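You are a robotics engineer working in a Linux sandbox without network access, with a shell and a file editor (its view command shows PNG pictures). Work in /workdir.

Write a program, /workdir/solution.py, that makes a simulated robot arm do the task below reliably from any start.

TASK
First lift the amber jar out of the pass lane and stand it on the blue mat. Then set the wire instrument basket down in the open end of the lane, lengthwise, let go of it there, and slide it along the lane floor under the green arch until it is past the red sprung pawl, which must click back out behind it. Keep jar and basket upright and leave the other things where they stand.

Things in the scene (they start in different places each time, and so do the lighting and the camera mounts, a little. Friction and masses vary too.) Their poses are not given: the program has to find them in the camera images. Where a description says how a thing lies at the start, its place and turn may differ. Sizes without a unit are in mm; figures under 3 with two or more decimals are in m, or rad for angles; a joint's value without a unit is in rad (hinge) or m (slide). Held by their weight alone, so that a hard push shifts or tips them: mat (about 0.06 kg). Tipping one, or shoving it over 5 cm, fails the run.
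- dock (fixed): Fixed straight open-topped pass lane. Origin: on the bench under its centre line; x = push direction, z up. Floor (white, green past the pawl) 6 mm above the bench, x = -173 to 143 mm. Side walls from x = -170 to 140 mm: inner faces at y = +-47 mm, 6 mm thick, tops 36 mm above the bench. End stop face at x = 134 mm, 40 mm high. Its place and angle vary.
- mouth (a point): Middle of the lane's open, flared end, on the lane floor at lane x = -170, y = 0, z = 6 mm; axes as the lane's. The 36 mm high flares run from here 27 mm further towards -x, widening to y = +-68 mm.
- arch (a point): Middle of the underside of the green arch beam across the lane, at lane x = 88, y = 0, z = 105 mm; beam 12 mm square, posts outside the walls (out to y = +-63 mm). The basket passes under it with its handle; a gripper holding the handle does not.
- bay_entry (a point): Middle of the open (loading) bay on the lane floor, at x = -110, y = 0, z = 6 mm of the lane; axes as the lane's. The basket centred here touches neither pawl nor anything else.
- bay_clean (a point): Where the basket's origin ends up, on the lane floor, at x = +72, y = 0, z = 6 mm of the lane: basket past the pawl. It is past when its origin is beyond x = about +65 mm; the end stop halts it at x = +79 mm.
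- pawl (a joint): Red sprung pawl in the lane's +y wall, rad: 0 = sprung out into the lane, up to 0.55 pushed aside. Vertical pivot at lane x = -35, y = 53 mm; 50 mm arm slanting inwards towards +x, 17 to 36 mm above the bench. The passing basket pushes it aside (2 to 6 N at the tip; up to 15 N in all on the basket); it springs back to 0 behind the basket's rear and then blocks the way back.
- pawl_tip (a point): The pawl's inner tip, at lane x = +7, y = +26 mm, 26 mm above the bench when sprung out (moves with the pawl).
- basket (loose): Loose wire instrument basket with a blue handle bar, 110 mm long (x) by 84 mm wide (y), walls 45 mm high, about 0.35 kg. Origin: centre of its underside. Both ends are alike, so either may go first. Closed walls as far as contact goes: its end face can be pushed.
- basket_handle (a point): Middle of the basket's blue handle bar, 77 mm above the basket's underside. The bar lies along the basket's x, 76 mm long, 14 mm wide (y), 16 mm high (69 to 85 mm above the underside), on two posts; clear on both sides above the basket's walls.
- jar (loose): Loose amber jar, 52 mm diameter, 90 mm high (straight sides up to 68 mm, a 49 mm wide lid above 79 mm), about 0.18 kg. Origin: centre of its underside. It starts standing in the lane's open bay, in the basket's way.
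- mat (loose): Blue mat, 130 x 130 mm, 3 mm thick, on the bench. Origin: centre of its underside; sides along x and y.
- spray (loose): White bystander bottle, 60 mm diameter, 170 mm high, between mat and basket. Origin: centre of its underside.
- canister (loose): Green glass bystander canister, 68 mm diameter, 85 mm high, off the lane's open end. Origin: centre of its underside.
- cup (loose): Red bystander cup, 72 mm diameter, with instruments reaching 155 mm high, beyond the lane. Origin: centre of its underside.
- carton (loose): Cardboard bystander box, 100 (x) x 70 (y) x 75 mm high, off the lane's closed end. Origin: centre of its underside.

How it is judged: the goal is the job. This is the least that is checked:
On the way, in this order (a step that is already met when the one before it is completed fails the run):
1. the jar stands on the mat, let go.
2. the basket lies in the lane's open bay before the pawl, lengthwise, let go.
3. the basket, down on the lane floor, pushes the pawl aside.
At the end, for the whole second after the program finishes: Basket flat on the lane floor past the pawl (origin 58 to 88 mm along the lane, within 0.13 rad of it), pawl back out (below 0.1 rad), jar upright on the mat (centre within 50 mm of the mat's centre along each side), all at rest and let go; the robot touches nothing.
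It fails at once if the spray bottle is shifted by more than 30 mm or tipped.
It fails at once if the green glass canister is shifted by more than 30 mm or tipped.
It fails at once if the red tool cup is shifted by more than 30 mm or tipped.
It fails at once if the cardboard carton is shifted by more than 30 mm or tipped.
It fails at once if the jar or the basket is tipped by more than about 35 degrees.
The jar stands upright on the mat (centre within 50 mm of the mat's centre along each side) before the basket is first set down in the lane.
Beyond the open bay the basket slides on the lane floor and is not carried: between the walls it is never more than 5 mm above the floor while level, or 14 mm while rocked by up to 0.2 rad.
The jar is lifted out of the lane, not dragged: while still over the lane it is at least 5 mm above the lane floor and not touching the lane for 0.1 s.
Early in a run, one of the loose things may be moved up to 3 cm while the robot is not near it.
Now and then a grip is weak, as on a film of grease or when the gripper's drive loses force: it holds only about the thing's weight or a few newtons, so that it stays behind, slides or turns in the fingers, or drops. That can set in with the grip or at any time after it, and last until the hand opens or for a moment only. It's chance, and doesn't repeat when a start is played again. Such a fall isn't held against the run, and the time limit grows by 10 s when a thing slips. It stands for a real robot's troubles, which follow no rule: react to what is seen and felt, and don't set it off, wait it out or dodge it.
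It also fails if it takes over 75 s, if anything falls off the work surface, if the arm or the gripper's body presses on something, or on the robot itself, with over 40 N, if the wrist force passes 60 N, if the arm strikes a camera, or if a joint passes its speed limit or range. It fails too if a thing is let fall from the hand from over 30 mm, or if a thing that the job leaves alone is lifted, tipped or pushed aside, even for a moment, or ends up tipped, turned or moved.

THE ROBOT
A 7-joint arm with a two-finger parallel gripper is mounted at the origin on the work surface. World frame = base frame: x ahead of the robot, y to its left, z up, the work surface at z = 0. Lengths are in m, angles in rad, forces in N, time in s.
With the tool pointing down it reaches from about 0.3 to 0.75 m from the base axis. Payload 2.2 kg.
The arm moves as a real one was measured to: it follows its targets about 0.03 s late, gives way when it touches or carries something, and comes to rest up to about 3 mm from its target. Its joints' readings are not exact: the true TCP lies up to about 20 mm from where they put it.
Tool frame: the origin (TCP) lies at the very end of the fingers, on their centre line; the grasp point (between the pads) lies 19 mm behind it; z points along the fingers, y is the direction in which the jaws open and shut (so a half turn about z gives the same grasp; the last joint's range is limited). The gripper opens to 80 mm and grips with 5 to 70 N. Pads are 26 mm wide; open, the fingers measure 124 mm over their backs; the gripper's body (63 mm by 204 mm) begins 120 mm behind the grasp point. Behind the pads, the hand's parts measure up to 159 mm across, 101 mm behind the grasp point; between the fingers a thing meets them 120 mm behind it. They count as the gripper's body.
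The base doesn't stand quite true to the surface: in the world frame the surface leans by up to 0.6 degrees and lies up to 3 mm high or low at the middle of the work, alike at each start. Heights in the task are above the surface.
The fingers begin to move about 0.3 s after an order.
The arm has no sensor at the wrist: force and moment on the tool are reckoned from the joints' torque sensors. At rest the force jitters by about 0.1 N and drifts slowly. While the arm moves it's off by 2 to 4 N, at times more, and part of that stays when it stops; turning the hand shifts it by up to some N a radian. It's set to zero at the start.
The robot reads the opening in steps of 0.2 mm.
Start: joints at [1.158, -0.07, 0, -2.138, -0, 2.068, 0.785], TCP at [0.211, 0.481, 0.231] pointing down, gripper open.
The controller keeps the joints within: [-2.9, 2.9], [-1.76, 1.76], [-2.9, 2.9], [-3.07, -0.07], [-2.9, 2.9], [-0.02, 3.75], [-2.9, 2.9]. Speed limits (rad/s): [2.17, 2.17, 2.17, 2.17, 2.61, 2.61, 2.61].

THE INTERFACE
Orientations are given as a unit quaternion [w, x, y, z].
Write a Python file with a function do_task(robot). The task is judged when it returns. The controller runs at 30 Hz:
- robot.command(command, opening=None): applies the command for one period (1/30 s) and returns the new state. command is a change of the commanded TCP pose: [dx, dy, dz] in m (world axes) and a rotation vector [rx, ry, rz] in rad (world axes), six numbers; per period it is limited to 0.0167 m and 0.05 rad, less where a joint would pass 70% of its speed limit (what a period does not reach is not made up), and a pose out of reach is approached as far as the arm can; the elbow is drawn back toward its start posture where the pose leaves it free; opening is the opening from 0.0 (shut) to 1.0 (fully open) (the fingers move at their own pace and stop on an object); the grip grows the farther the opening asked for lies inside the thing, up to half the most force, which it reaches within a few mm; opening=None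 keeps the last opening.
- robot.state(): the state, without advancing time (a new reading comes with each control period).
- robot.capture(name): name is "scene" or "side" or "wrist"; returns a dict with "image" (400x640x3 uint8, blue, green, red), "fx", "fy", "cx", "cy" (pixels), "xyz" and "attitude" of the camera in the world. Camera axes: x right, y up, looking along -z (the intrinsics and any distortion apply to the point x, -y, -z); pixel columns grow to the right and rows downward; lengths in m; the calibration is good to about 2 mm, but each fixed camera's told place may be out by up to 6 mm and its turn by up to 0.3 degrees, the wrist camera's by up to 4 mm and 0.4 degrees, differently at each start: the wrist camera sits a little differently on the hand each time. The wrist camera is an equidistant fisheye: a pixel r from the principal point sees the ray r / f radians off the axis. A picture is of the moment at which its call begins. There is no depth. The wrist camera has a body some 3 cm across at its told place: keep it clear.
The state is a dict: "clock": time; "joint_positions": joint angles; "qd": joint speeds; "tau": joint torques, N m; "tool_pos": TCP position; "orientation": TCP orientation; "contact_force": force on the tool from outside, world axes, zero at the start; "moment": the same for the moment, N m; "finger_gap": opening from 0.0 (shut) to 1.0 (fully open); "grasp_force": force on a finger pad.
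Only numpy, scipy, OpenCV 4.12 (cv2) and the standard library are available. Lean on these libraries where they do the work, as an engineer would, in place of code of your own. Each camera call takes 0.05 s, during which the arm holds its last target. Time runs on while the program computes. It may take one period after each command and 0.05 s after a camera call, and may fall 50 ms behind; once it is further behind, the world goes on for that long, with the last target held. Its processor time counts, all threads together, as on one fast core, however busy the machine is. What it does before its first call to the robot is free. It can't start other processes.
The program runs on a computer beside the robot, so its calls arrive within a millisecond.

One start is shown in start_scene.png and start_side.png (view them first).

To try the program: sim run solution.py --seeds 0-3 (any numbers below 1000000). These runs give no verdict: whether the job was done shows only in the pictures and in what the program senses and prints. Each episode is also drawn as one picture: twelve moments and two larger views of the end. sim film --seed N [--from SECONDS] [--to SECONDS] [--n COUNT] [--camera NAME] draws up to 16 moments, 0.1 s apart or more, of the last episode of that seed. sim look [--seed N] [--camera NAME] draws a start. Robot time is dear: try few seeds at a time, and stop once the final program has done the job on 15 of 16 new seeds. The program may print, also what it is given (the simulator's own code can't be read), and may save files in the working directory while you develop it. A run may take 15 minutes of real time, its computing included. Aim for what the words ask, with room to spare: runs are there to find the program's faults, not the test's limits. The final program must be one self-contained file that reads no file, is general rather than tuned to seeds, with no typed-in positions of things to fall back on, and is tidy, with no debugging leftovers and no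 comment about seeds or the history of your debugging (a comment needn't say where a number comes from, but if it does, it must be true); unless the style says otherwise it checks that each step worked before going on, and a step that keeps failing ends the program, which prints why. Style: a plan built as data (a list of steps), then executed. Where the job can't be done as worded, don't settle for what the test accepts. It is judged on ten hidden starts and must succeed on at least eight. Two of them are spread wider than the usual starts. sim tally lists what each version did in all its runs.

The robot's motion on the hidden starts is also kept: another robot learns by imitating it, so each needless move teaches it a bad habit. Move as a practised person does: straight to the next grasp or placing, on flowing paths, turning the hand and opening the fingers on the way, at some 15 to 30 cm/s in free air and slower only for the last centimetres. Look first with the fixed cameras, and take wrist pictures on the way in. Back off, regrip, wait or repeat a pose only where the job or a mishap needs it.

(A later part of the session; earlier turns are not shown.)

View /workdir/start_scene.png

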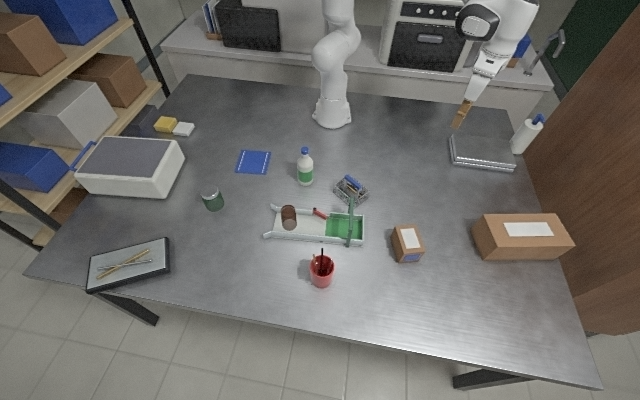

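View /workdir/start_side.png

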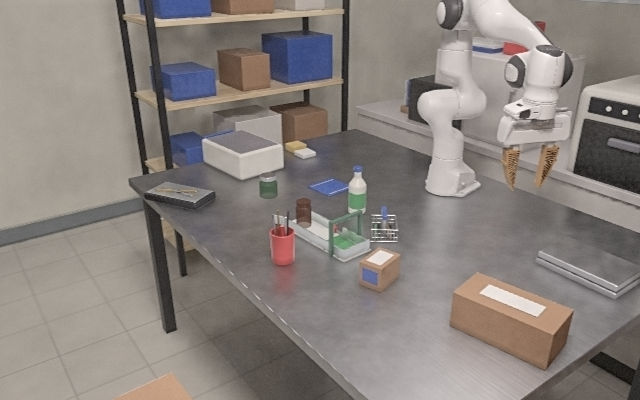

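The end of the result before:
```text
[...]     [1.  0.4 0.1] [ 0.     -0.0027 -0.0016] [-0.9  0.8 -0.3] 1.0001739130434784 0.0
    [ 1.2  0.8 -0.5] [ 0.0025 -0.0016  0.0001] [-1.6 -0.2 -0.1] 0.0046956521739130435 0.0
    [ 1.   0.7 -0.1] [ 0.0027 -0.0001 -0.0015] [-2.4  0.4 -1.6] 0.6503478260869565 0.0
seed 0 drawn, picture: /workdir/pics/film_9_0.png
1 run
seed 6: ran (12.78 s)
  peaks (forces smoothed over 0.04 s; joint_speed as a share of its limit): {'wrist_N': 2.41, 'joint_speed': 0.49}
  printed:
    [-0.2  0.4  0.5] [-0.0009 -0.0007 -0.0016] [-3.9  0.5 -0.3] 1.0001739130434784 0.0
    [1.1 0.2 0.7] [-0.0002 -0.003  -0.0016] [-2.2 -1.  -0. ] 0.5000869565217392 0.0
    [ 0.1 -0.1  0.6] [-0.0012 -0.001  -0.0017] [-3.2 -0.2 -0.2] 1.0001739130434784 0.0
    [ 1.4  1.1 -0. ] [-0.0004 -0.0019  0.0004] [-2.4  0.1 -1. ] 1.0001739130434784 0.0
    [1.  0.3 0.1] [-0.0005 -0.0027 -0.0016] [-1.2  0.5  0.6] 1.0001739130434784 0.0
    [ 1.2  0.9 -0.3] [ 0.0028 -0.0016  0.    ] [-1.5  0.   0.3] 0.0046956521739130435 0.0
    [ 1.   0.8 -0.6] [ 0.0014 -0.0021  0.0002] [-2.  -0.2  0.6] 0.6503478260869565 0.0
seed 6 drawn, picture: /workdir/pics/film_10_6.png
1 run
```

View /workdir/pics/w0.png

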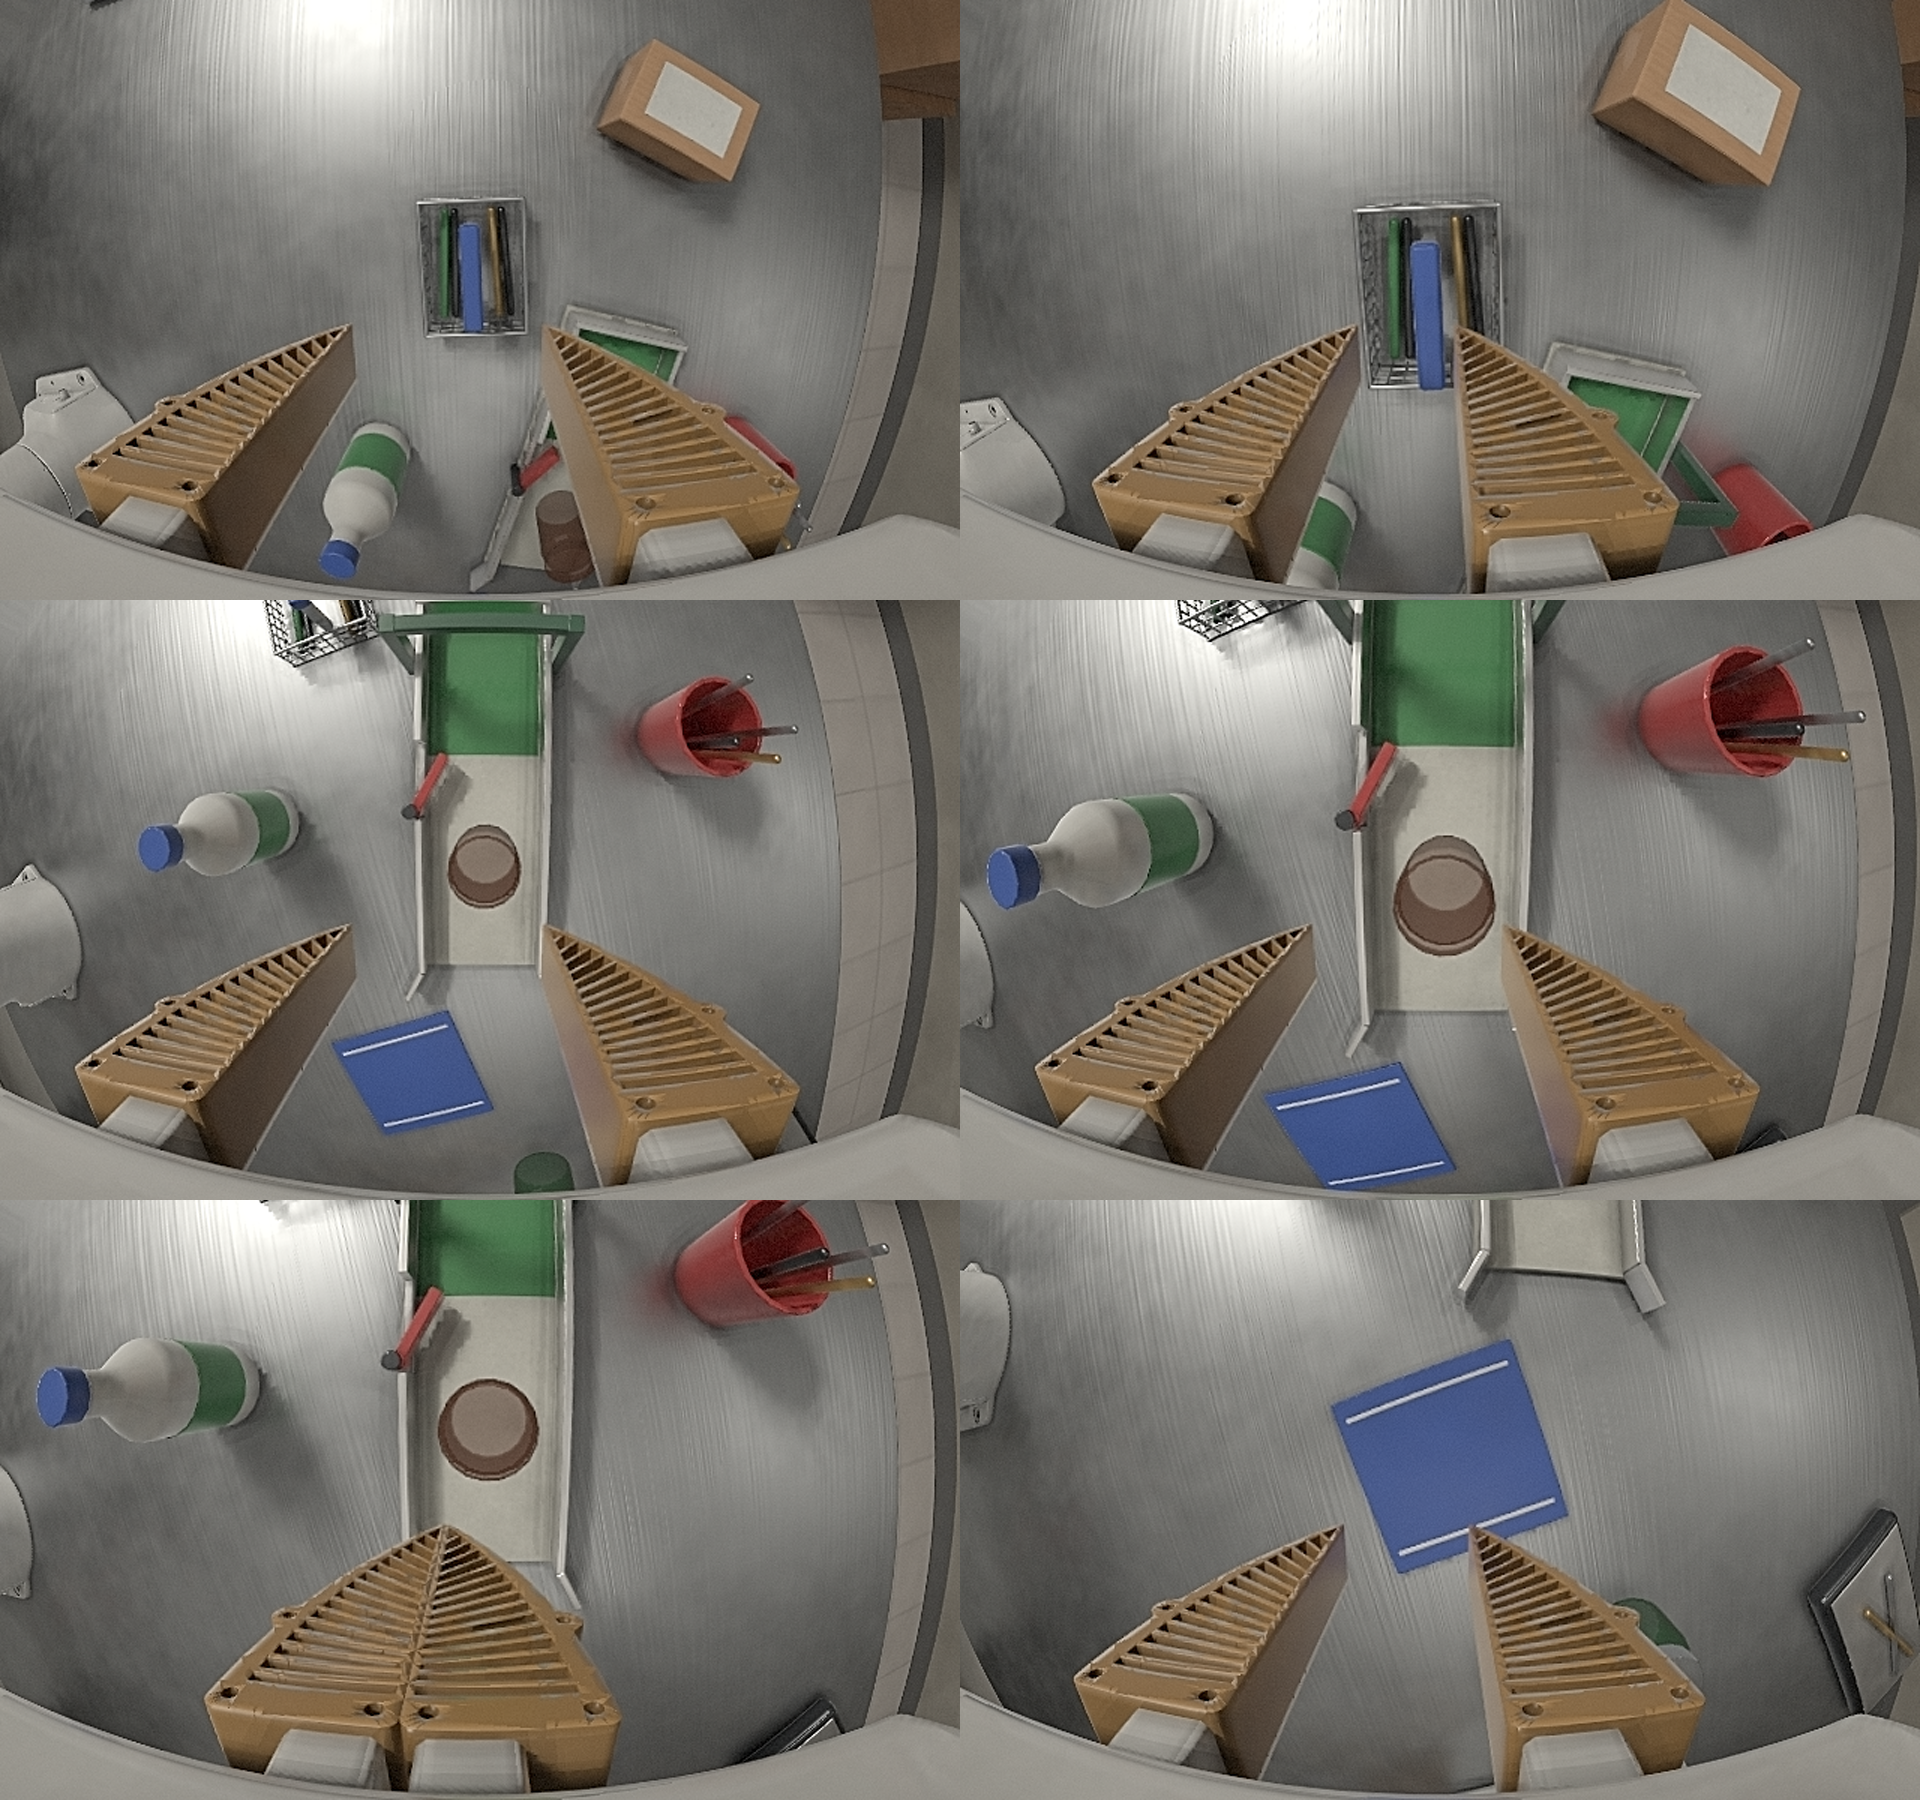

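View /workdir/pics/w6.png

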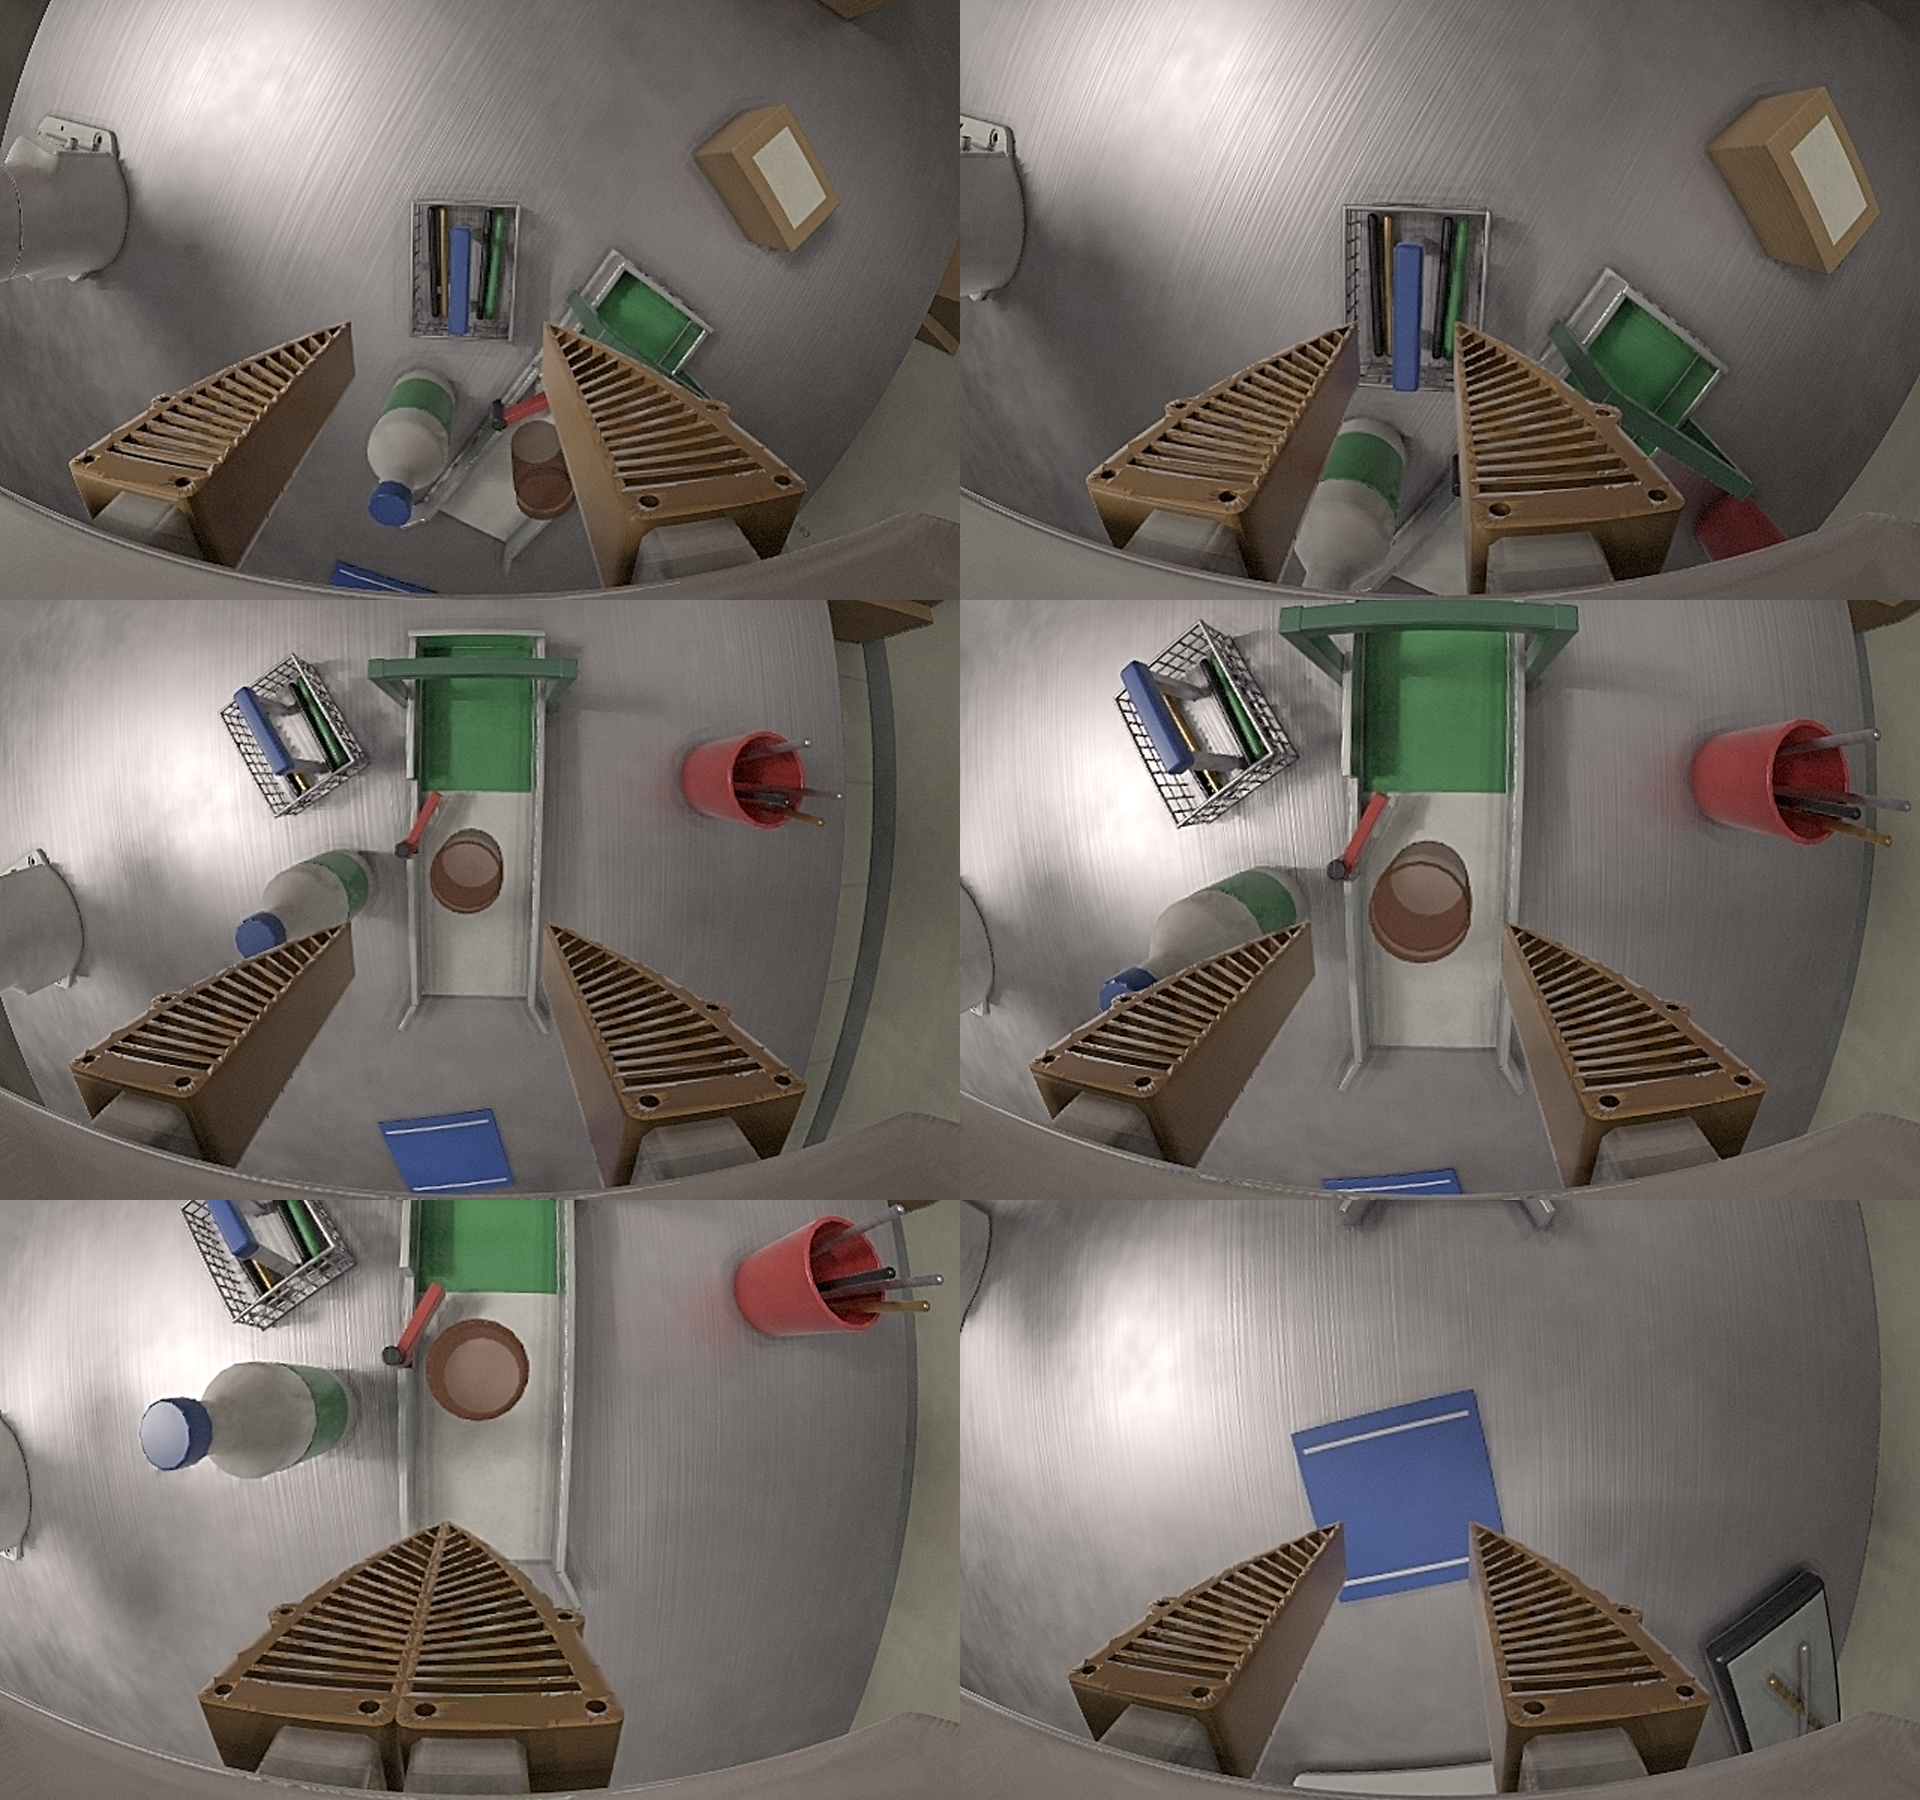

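```bash
cd /workdir; cat > dev/vis.py <<'E'
from dataclasses import dataclass, field
from itertools import product

import cv2
import numpy as np
from scipy.ndimage import gaussian_filter1d
from scipy.spatial.transform import Rotation

cv2.setNumThreads(1)

MM = 1e-3
UP = np.array([0.0, 0.0, 1.0])


# ------------------------------------------------------------------ geometry

def mm(*values):
    return np.array(values, float) * MM


def wrap(angle, period=2 * np.pi):
    return (angle + period / 2) % period - period / 2


def unit(vectors):
    return vectors / (np.linalg.norm(vectors, axis=-1, keepdims=True) + 1e-12)


def turn(rotvec):
    return Rotation.from_rotvec(rotvec).as_matrix()


def rotvec_between(start, end):
    return Rotation.from_matrix(end @ start.T).as_rotvec()


@dataclass(frozen=True)
class Pose:
    pos: np.ndarray
    rot: np.ndarray

    @staticmethod
    def from_quat(pos, quat):
        return Pose(np.array(pos, float), Rotation.from_quat(np.roll(quat, -1)).as_matrix())

    @staticmethod
    def level(pos, yaw=0.0):
        return Pose(np.array(pos, float), turn(yaw * UP))

    @property
    def yaw(self):
        return np.arctan2(self.rot[1, 0], self.rot[0, 0])

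    def world(self, points):
        return points @ self.rot.T + self.pos

    def local(self, points):
        return (points - self.pos) @ self.rot

    def shifted(self, offset):
        return Pose(self.pos + offset, self.rot)

    def inverse(self):
        return Pose(-self.pos @ self.rot, self.rot.T)

    def __matmul__(self, other):
        return Pose(self.world(other.pos), self.rot @ other.rot)


# ------------------------------------------------------- what things look like

BLUE, GREEN, RED, TAN = range(4)


def prism(corners, z0, z1, colour, spacing=6.0):
    """Samples along the edges of an upright prism (corners anticlockwise, in mm).

    A row holds the point, the normals of the two faces that meet there, and the colour.
    """
    low = np.c_[corners, np.full(len(corners), z0)]
    high = low + (z1 - z0) * UP
    sides = unit(np.cross(np.roll(low, -1, 0) - low, UP))
    rows = []
    for i in range(len(low)):
        for a, b, other_face in ((low[i - 1], low[i], -UP), (high[i - 1], high[i], UP),
                                 (low[i], high[i], sides[i])):
            count = round(np.linalg.norm(b - a) / spacing)
            for k in range(count):
                point = (a + (b - a) * (k + 0.5) / count) * MM
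                rows.append([*point, *sides[i - 1], *other_face, colour])
    return np.array(rows)


def box(x0, x1, y0, y1, z0, z1, colour, spacing=6.0):
    return prism(np.array([(x0, y0), (x1, y0), (x1, y1), (x0, y1)], float), z0, z1, colour, spacing)


def cylinder(radius, z0, z1, colour, spacing=6.0):
    angles = np.linspace(0, 2 * np.pi, round(2 * np.pi * radius / spacing), endpoint=False)
    return prism(radius * np.c_[np.cos(angles), np.sin(angles)], z0, z1, colour, spacing)


@dataclass(frozen=True)
class Model:
    edges: np.ndarray       # edge samples of the coloured parts; the first part is the most striking
    centre: np.ndarray      # middle of that part
    symmetry: float = 0.0   # turn after which the thing looks the same; 0 if it is round
    screens: tuple = ()     # boxes (low corner, high corner) of its own that hide edges


PAWL = Model(prism(np.array([(-29.9, 46.1), (5.4, 23.5), (8.6, 28.5), (-26.7, 51.1)]), 17, 36, RED, 4), mm(-10, 37, 26))
MODELS = {
    "lane": Model(np.vstack([box(10, 134, -47, 47, 5.9, 6, GREEN), box(82, 94, -63, 63, 105, 117, GREEN),
                             PAWL.edges]), mm(72, 0, 6), 2 * np.pi,
                  ((mm(-170, -53, 0), mm(140, -47.5, 36)), (mm(18, 47.5, 0), mm(140, 53, 36)),
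                   (mm(134.5, -53, 0), mm(140, 53, 40)), (mm(83, -62, 106), mm(93, 62, 116)))),
    "mat": Model(box(-65, 65, -65, 65, 0, 3, BLUE, 8), mm(0, 0, 3), np.pi / 2),
    "basket": Model(box(-38, 38, -7, 7, 69, 85, BLUE, 3.5), mm(0, 0, 77), np.pi),
    "jar": Model(cylinder(25.5, 0, 89, RED, 5), mm(0, 0, 50)),
    "spray": Model(np.vstack([cylinder(30, 20, 75, GREEN), cylinder(15, 152, 170, BLUE, 4)]), mm(0, 0, 40)),
    "cup": Model(cylinder(36, 0, 95, RED), mm(0, 0, 50)),
    "canister": Model(cylinder(34, 0, 60, GREEN), mm(0, 0, 25)),
    "carton": Model(box(-50, 50, -35, 35, 0, 75, TAN, 8), mm(0, 0, 40), np.pi),
}


# --------------------------------------------------------------------- vision

class View:
    """One picture: its camera, and a map of how blue, green, red and tan each pixel is."""

    def __init__(self, shot, fisheye=False):
        told = Pose.from_quat(shot["xyz"], shot["attitude"])
        self.pose = Pose(told.pos, told.rot * [1, -1, -1])
        self.focal = np.array([shot["fx"], shot["fy"]])
        self.principal = np.array([shot["cx"], shot["cy"]])
        self.fisheye = fisheye
        image = shot["image"].astype(np.float32)
        sample = image[::8, ::8].reshape(-1, 3) + 1
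        grey = np.median(sample / sample.mean(1, keepdims=True), axis=0)
        b, g, r = (channel / tint for channel, tint in zip(cv2.split(image), grey))
        self.colours = np.maximum(cv2.merge([b - np.maximum(g, r), g - np.maximum(b, r),
                                             r - np.maximum(b, g), np.minimum(r - g, g - b)]), 0)
        self.clear = np.ones(image.shape[:2], np.uint8)

    def project(self, points):
        p = self.pose.local(points)
        if self.fisheye:
            off_axis = np.hypot(p[..., 0], p[..., 1]) + 1e-12
            scale = np.arctan2(off_axis, p[..., 2]) / off_axis
        else:
            scale = 1 / p[..., 2]
        return self.principal + self.focal * p[..., :2] * scale[..., None]

    def read(self, pixels, colour):
        """Strength of colour[i] at pixels[:, i]."""
        values = cv2.remap(self.colours, pixels.astype(np.float32), None, cv2.INTER_LINEAR,
                           borderMode=cv2.BORDER_REPLICATE)
        return values[:, np.arange(len(colour)), colour]

    def sees(self, pixels):
        return cv2.remap(self.clear, pixels.astype(np.float32), None, cv2.INTER_NEAREST) > 0

    def outline(self, model, pose):
        """World points on the model's outline, their outward directions in the picture, their colours."""
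        points, face_a, face_b, colour = np.split(model.edges, [3, 6, 9], axis=1)
        sight = pose.local(self.pose.pos) - points
        keep = ((sight * face_a).sum(1) > 0) != ((sight * face_b).sum(1) > 0)
        for low, high in model.screens:
            t0, t1 = (low - points) / (sight + 1e-12), (high - points) / (sight + 1e-12)
            keep &= np.minimum(t0, t1).max(1).clip(0) > np.maximum(t0, t1).min(1)
        outward = unit(np.cross(np.cross(face_a[keep], face_b[keep]), sight[keep]))
        outward *= np.sign((outward * (face_a + face_b)[keep]).sum(1, keepdims=True))
        world = pose.world(points[keep])
        normals = unit(self.project(pose.world(points[keep] + MM * outward)) - self.project(world))
        return world, normals, colour[keep, 0].astype(int)

    def patches(self, colour, height):
        """Middles of the patches of a colour, taken to lie at a height (pinhole cameras only)."""
        strength = cv2.GaussianBlur(self.colours[..., colour], (0, 0), 1.0)
        mask = strength > np.maximum(MIN_CONTRAST, 0.45 * cv2.dilate(strength, np.ones((9, 9))))
        _, _, stats, middles = cv2.connectedComponentsWithStats(mask.astype(np.uint8))
        middles = middles[1:][stats[1:, cv2.CC_STAT_AREA] >= 25]
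        rays = np.c_[(middles - self.principal) / self.focal, np.ones(len(middles))] @ self.pose.rot.T
        return self.pose.pos + rays * (height - self.pose.pos[2]) / rays[:, 2:]

MIN_CONTRAST = 6.0

def match(model, pose, views, offsets=np.zeros((1, 3))):
    """How much of the outline (0 to 1) lies on colour edges, for each offset of the pose."""
    total, count = np.zeros(len(offsets)), np.full(len(offsets), 5.0)
    for view in views:
        points, normals, colour = view.outline(model, pose)
        pixels = view.project(points + offsets[:, None])
        step = normals * (4.0 if view.fisheye else 2.0)
        inner, outer = view.read(pixels - step, colour), view.read(pixels + step, colour)
        seen = view.sees(pixels)
        total += (seen * np.maximum(inner - outer, 0) / (inner + MIN_CONTRAST)).sum(1)
        count += seen.sum(1)
    return total / count


def search(model, guess, views, reach, turns=(0.0,), pitch=6 * MM):
    """Best match and its pose on a level grid of places and turns round a guess."""
    ticks = np.arange(-round(reach / pitch), round(reach / pitch) + 1) * pitch
    offsets = np.array([(x, y, 0.0) for x, y in product(ticks, ticks)])
    results = []
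    for angle in turns:
        rot = turn(angle * UP) @ guess.rot
        pose = Pose(guess.world(model.centre) - rot @ model.centre, rot)
        scores = match(model, pose, views, offsets)
        results.append((scores.max(), pose.shifted(offsets[scores.argmax()])))
    return max(results, key=lambda result: result[0])


def refine(model, guess, views, spread):
    """Pull the outline onto the nearest colour edges.

    spread is how far the guess may be out: three lengths and three angles, in its own axes.
    """
    change = np.zeros(6)
    pose = guess
    for reach in (6, 4, 3, 3):
        rows, errors = [], []
        for view in views:
            points, normals, colour = view.outline(model, pose)
            pixels = view.project(points)
            along = np.arange(-reach - 1, reach + 1.1, 0.25) * (1.0 if view.fisheye else 0.7)
            profiles = view.read(pixels + along[:, None, None] * normals, colour)
            fall = -gaussian_filter1d(profiles, 4, axis=0, order=1, mode="nearest") / (along[1] - along[0])
            error = along[fall.argmax(0)]
            found = (fall.max(0) > MIN_CONTRAST / 4) & view.sees((pixels + error[:, None] * normals)[None])[0]
            moved = view.project(points + MM * guess.rot.T[:, None])
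            slope = ((moved - pixels) * normals).sum(2).T / MM
            rows.append(np.c_[slope, np.cross((points - pose.pos) @ guess.rot, slope)][found] * spread)
            errors.append(error[found])
        rows = np.vstack(rows)
        target = np.concatenate(errors) + rows @ change
        for scale in (reach / 2, reach / 4, reach / 6):
            weighted = rows.T / (1 + ((target - rows @ change) / scale) ** 2)
            change = np.linalg.solve(weighted @ rows + np.eye(6), weighted @ target)
        pose = guess @ Pose((change * spread)[:3], turn((change * spread)[3:]))
    return pose

ON_BENCH = np.array([0.02, 0.02, 0.002, 0, 0, 0.2])

def find(name, views, allowed):
    """Search the whole bench for a thing; returns the match and the pose."""
    model = MODELS[name]
    turns = np.arange(0, model.symmetry, 0.2) if model.symmetry else (0.0,)
    spots = [spot for spot in views[0].patches(int(model.edges[0, -1]), model.centre[2]) if allowed(spot)]
    results = [search(model, Pose.level(spot - model.centre), views, 18 * MM, turns) for spot in spots]
    results.sort(key=lambda r:-r[0])
    out=[]
    for s,p in results[:2]:
        p=refine(model,p,views,ON_BENCH); out.append((match(model,p,views)[0],p))
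    return sorted(out,key=lambda r:-r[0]), len(spots)
E
cat > dev/t1.py <<'E'
import sys,pickle,time; sys.path.insert(0,'dev')
from vis import *
def draw(im,view,model,pose,z,o=(0,0)):
    p,n,c=view.outline(model,pose)
    for u in view.project(p): cv2.circle(im,tuple((((u-o+.5)*z-.5)*16).astype(int).tolist()),16,(0,255,255),-1,cv2.LINE_AA,4)
ok=lambda p: .22<np.hypot(*p[:2])<.92 and p[0]>.15 and abs(p[1])<.55
if __name__=='__main__':
  ims=[]
  for k in range(8):
    d=pickle.load(open(f'data/start_{k}.pkl','rb'))
    t=time.process_time(); V=[View(d['scene']),View(d['side'])]; print('view',time.process_time()-t)
    A=cv2.resize(d['scene']['image'][125:305,180:460],None,fx=3.5,fy=3.5,interpolation=cv2.INTER_CUBIC)
    B=cv2.resize(d['side']['image'][135:315,210:490],None,fx=3.5,fy=3.5,interpolation=cv2.INTER_CUBIC)
    for n in MODELS:
        t=time.process_time(); r,c=find(n,V,ok); p=r[0][1]
        print(k,n,c,[round(x[0],2) for x in r],(p.pos*1000).round(),round(np.degrees(p.yaw),1),[match(MODELS[n],p,[v]).round(2)[0] for v in V],'%.3f'%(time.process_time()-t))
        draw(A,V[0],MODELS[n],p,3.5,(180,125));draw(B,V[1],MODELS[n],p,3.5,(210,135))
    ims.append(np.hstack([A,B]))
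  cv2.imwrite('pics/f.png',np.vstack([ims[i] for i in (3,4,6)]))
E
python3 dev/t1.py | sed 's/np.float64//g'
```

View /workdir/pics/f.png

```text
view 0.026666691000000076
0 lane 3 [(0.41), (0.08)] [585.  30.   1.] 83.6 [(0.4), (0.4)] 0.126
0 mat 4 [(0.56), (0.11)] [ 433. -272.   -3.] 6.1 [(0.58), (0.5)] 0.027
0 basket 4 [(0.65), (0.32)] [484. 217.  -2.] 90.4 [(0.63), (0.62)] 0.046
0 jar 4 [(0.36), (0.36)] [576. -46.   1.] -0.5 [(0.43), (0.26)] 0.012
0 spray 3 [(0.54), (0.23)] [392.  28.   3.] -1.1 [(0.49), (0.57)] 0.011
0 cup 4 [(0.72), (0.41)] [758.  16.  -2.] 2.5 [(0.69), (0.69)] 0.011
0 canister 3 [(0.34), (0.33)] [386.  26.  -2.] 5.6 [(0.29), (0.37)] 0.010
0 carton 1 [(0.42)] [656. 340.  -0.] 154.9 [(0.32), (0.48)] 0.015
view 0.019582717999999888
1 lane 2 [(0.42), (0.08)] [612. -29.   1.] 107.8 [(0.45), (0.37)] 0.091
1 mat 4 [(0.55), (0.09)] [ 478. -309.    4.] 83.7 [(0.62), (0.45)] 0.026
1 basket 4 [(0.59), (0.33)] [502. 238.   1.] 139.4 [(0.55), (0.59)] 0.043
1 jar 4 [(0.56), (0.39)] [ 634. -126.   -2.] 0.4 [(0.57), (0.51)] 0.011
1 spray 2 [(0.22), (0.19)] [ 631. -390.   -5.] -0.2 [(0.18), (0.24)] 0.009
1 cup 4 [(0.78), (0.39)] [802.  72.  -1.] -7.1 [(0.74), (0.76)] 0.011
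1 canister 2 [(0.41), (0.32)] [ 620. -406.   -0.] -4.1 [(0.31), (0.47)] 0.009
1 carton 2 [(0.48), (0.14)] [625. 402.  -0.] 148.9 [(0.46), (0.48)] 0.026
view 0.00975114399999999
2 lane 2 [(0.46), (0.14)] [604. 115.  -3.] 88.4 [(0.44), (0.46)] 0.089
2 mat 4 [(0.56), (0.13)] [364. 239.  -7.] -2.6 [(0.62), (0.47)] 0.027
2 basket 4 [(0.51), (0.18)] [ 481. -258.   -3.] 85.8 [(0.67), (0.31)] 0.044
2 jar 4 [(0.49), (0.42)] [598.  54.  -0.] -6.5 [(0.4), (0.55)] 0.011
2 spray 2 [(0.51), (0.2)] [440.  45.  -0.] -2.3 [(0.51), (0.48)] 0.010
2 cup 4 [(0.67), (0.3)] [739.  96.  -3.] 10.9 [(0.66), (0.64)] 0.011
2 canister 2 [(0.38), (0.31)] [612. 154.  -3.] -3.0 [(0.52), (0.2)] 0.009
2 carton 2 [(0.4), (0.14)] [598. 377.   1.] 28.7 [(0.47), (0.29)] 0.026
view 0.008815012999999983
3 lane 3 [(0.44), (0.05)] [662. -62.   3.] 96.0 [(0.49), (0.37)] 0.123
3 mat 6 [(0.55), (0.12)] [ 447. -159.    4.] 6.1 [(0.6), (0.45)] 0.035
3 basket 7 [(0.67), (0.35)] [398. 291.   1.] 126.8 [(0.67), (0.62)] 0.070
3 jar 5 [(0.59), (0.37)] [ 667. -193.    2.] -1.0 [(0.64), (0.5)] 0.012
3 spray 3 [(0.65), (0.19)] [375.  34.   1.] -3.6 [(0.57), (0.68)] 0.011
3 cup 5 [(0.77), (0.33)] [780.  66.   1.] -5.1 [(0.77), (0.73)] 0.012
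3 canister 3 [(0.47), (0.33)] [361.  29.   0.] 0.1 [(0.51), (0.39)] 0.009
3 carton 3 [(0.49), (0.21)] [584. 395.  -0.] 149.3 [(0.48), (0.46)] 0.034
view 0.007021092999999645
4 lane 1 [(0.34)] [625. -32.  -0.] 87.6 [(0.36), (0.31)] 0.046
4 mat 3 [(0.21), (0.08)] [496. -24.   1.] 70.4 [(0.23), (0.17)] 0.022
4 basket 3 [(0.22), (0.21)] [720. 335.  -1.] 51.2 [(0.18), (0.26)] 0.035
4 jar 4 [(0.43), (0.4)] [ 620. -113.    2.] 2.6 [(0.39), (0.44)] 0.011
4 spray 1 [(0.18)] [654.  36.  -0.] -0.7 [(0.2), (0.16)] 0.006
4 cup 4 [(0.65), (0.22)] [805.  90.  -2.] 7.5 [(0.61), (0.64)] 0.011
4 canister 1 [(0.26)] [638.   9.   1.] -0.9 [(0.28), (0.23)] 0.005
4 carton 1 [(0.2)] [634. 308.  -1.] 16.0 [(0.33), (0.06)] 0.014
view 0.007133501999999847
5 lane 3 [(0.48), (0.36)] [542. 110.  -1.] 93.7 [(0.48), (0.45)] 0.129
5 mat 12 [(0.59), (0.14)] [306. 308.  -3.] 11.2 [(0.55), (0.58)] 0.067
5 basket 11 [(0.6), (0.32)] [ 470. -364.   -4.] 146.0 [(0.62), (0.53)] 0.108
5 jar 5 [(0.57), (0.41)] [537. -24.   2.] 2.3 [(0.48), (0.63)] 0.012
5 spray 3 [(0.58), (0.24)] [417. -24.  -0.] -2.0 [(0.52), (0.61)] 0.011
5 cup 5 [(0.75), (0.36)] [749. 129.  -2.] -5.1 [(0.73), (0.73)] 0.013
5 canister 3 [(0.44), (0.38)] [554. 154.   0.] 0.9 [(0.53), (0.32)] 0.011
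5 carton 3 [(0.55), (0.12)] [658. 344.  -4.] 150.3 [(0.48), (0.57)] 0.038
view 0.009600283999999792
6 lane 2 [(0.32), (0.14)] [557.  82.  -4.] 91.4 [(0.3), (0.33)] 0.093
6 mat 9 [(0.58), (0.43)] [ 526. -296.    1.] 9.9 [(0.57), (0.55)] 0.054
6 basket 10 [(0.31), (0.19)] [674. 344.  -0.] 72.7 [(0.39), (0.21)] 0.101
6 jar 3 [(0.5), (0.38)] [551.  34.   1.] -1.4 [(0.43), (0.54)] 0.012
6 spray 2 [(0.37), (0.2)] [435.  20.   0.] 2.9 [(0.28), (0.43)] 0.010
6 cup 3 [(0.71), (0.29)] [776.  98.  -2.] 1.3 [(0.69), (0.68)] 0.012
6 canister 2 [(0.3), (0.22)] [560. 129.  -1.] 0.9 [(0.3), (0.28)] 0.010
6 carton 1 [(0.41)] [600. 356.  -5.] 160.2 [(0.34), (0.44)] 0.015
view 0.009290704000000094
7 lane 4 [(0.41), (0.14)] [544.  20.   4.] 86.5 [(0.45), (0.35)] 0.167
7 mat 5 [(0.65), (0.15)] [412. 288.   2.] -0.3 [(0.63), (0.62)] 0.032
7 basket 5 [(0.67), (0.41)] [ 485. -293.    3.] 157.4 [(0.69), (0.61)] 0.054
7 jar 5 [(0.55), (0.41)] [527. -70.   7.] 6.2 [(0.54), (0.51)] 0.013
7 spray 4 [(0.53), (0.27)] [430.  51.   5.] -2.3 [(0.54), (0.49)] 0.012
7 cup 5 [(0.73), (0.31)] [768.  28.   2.] -9.6 [(0.72), (0.68)] 0.013
7 canister 4 [(0.37), (0.3)] [ 585. -363.    2.] -1.3 [(0.31), (0.4)] 0.011
7 carton 2 [(0.46), (0.13)] [624. 329.   3.] -5.9 [(0.44), (0.45)] 0.028
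```

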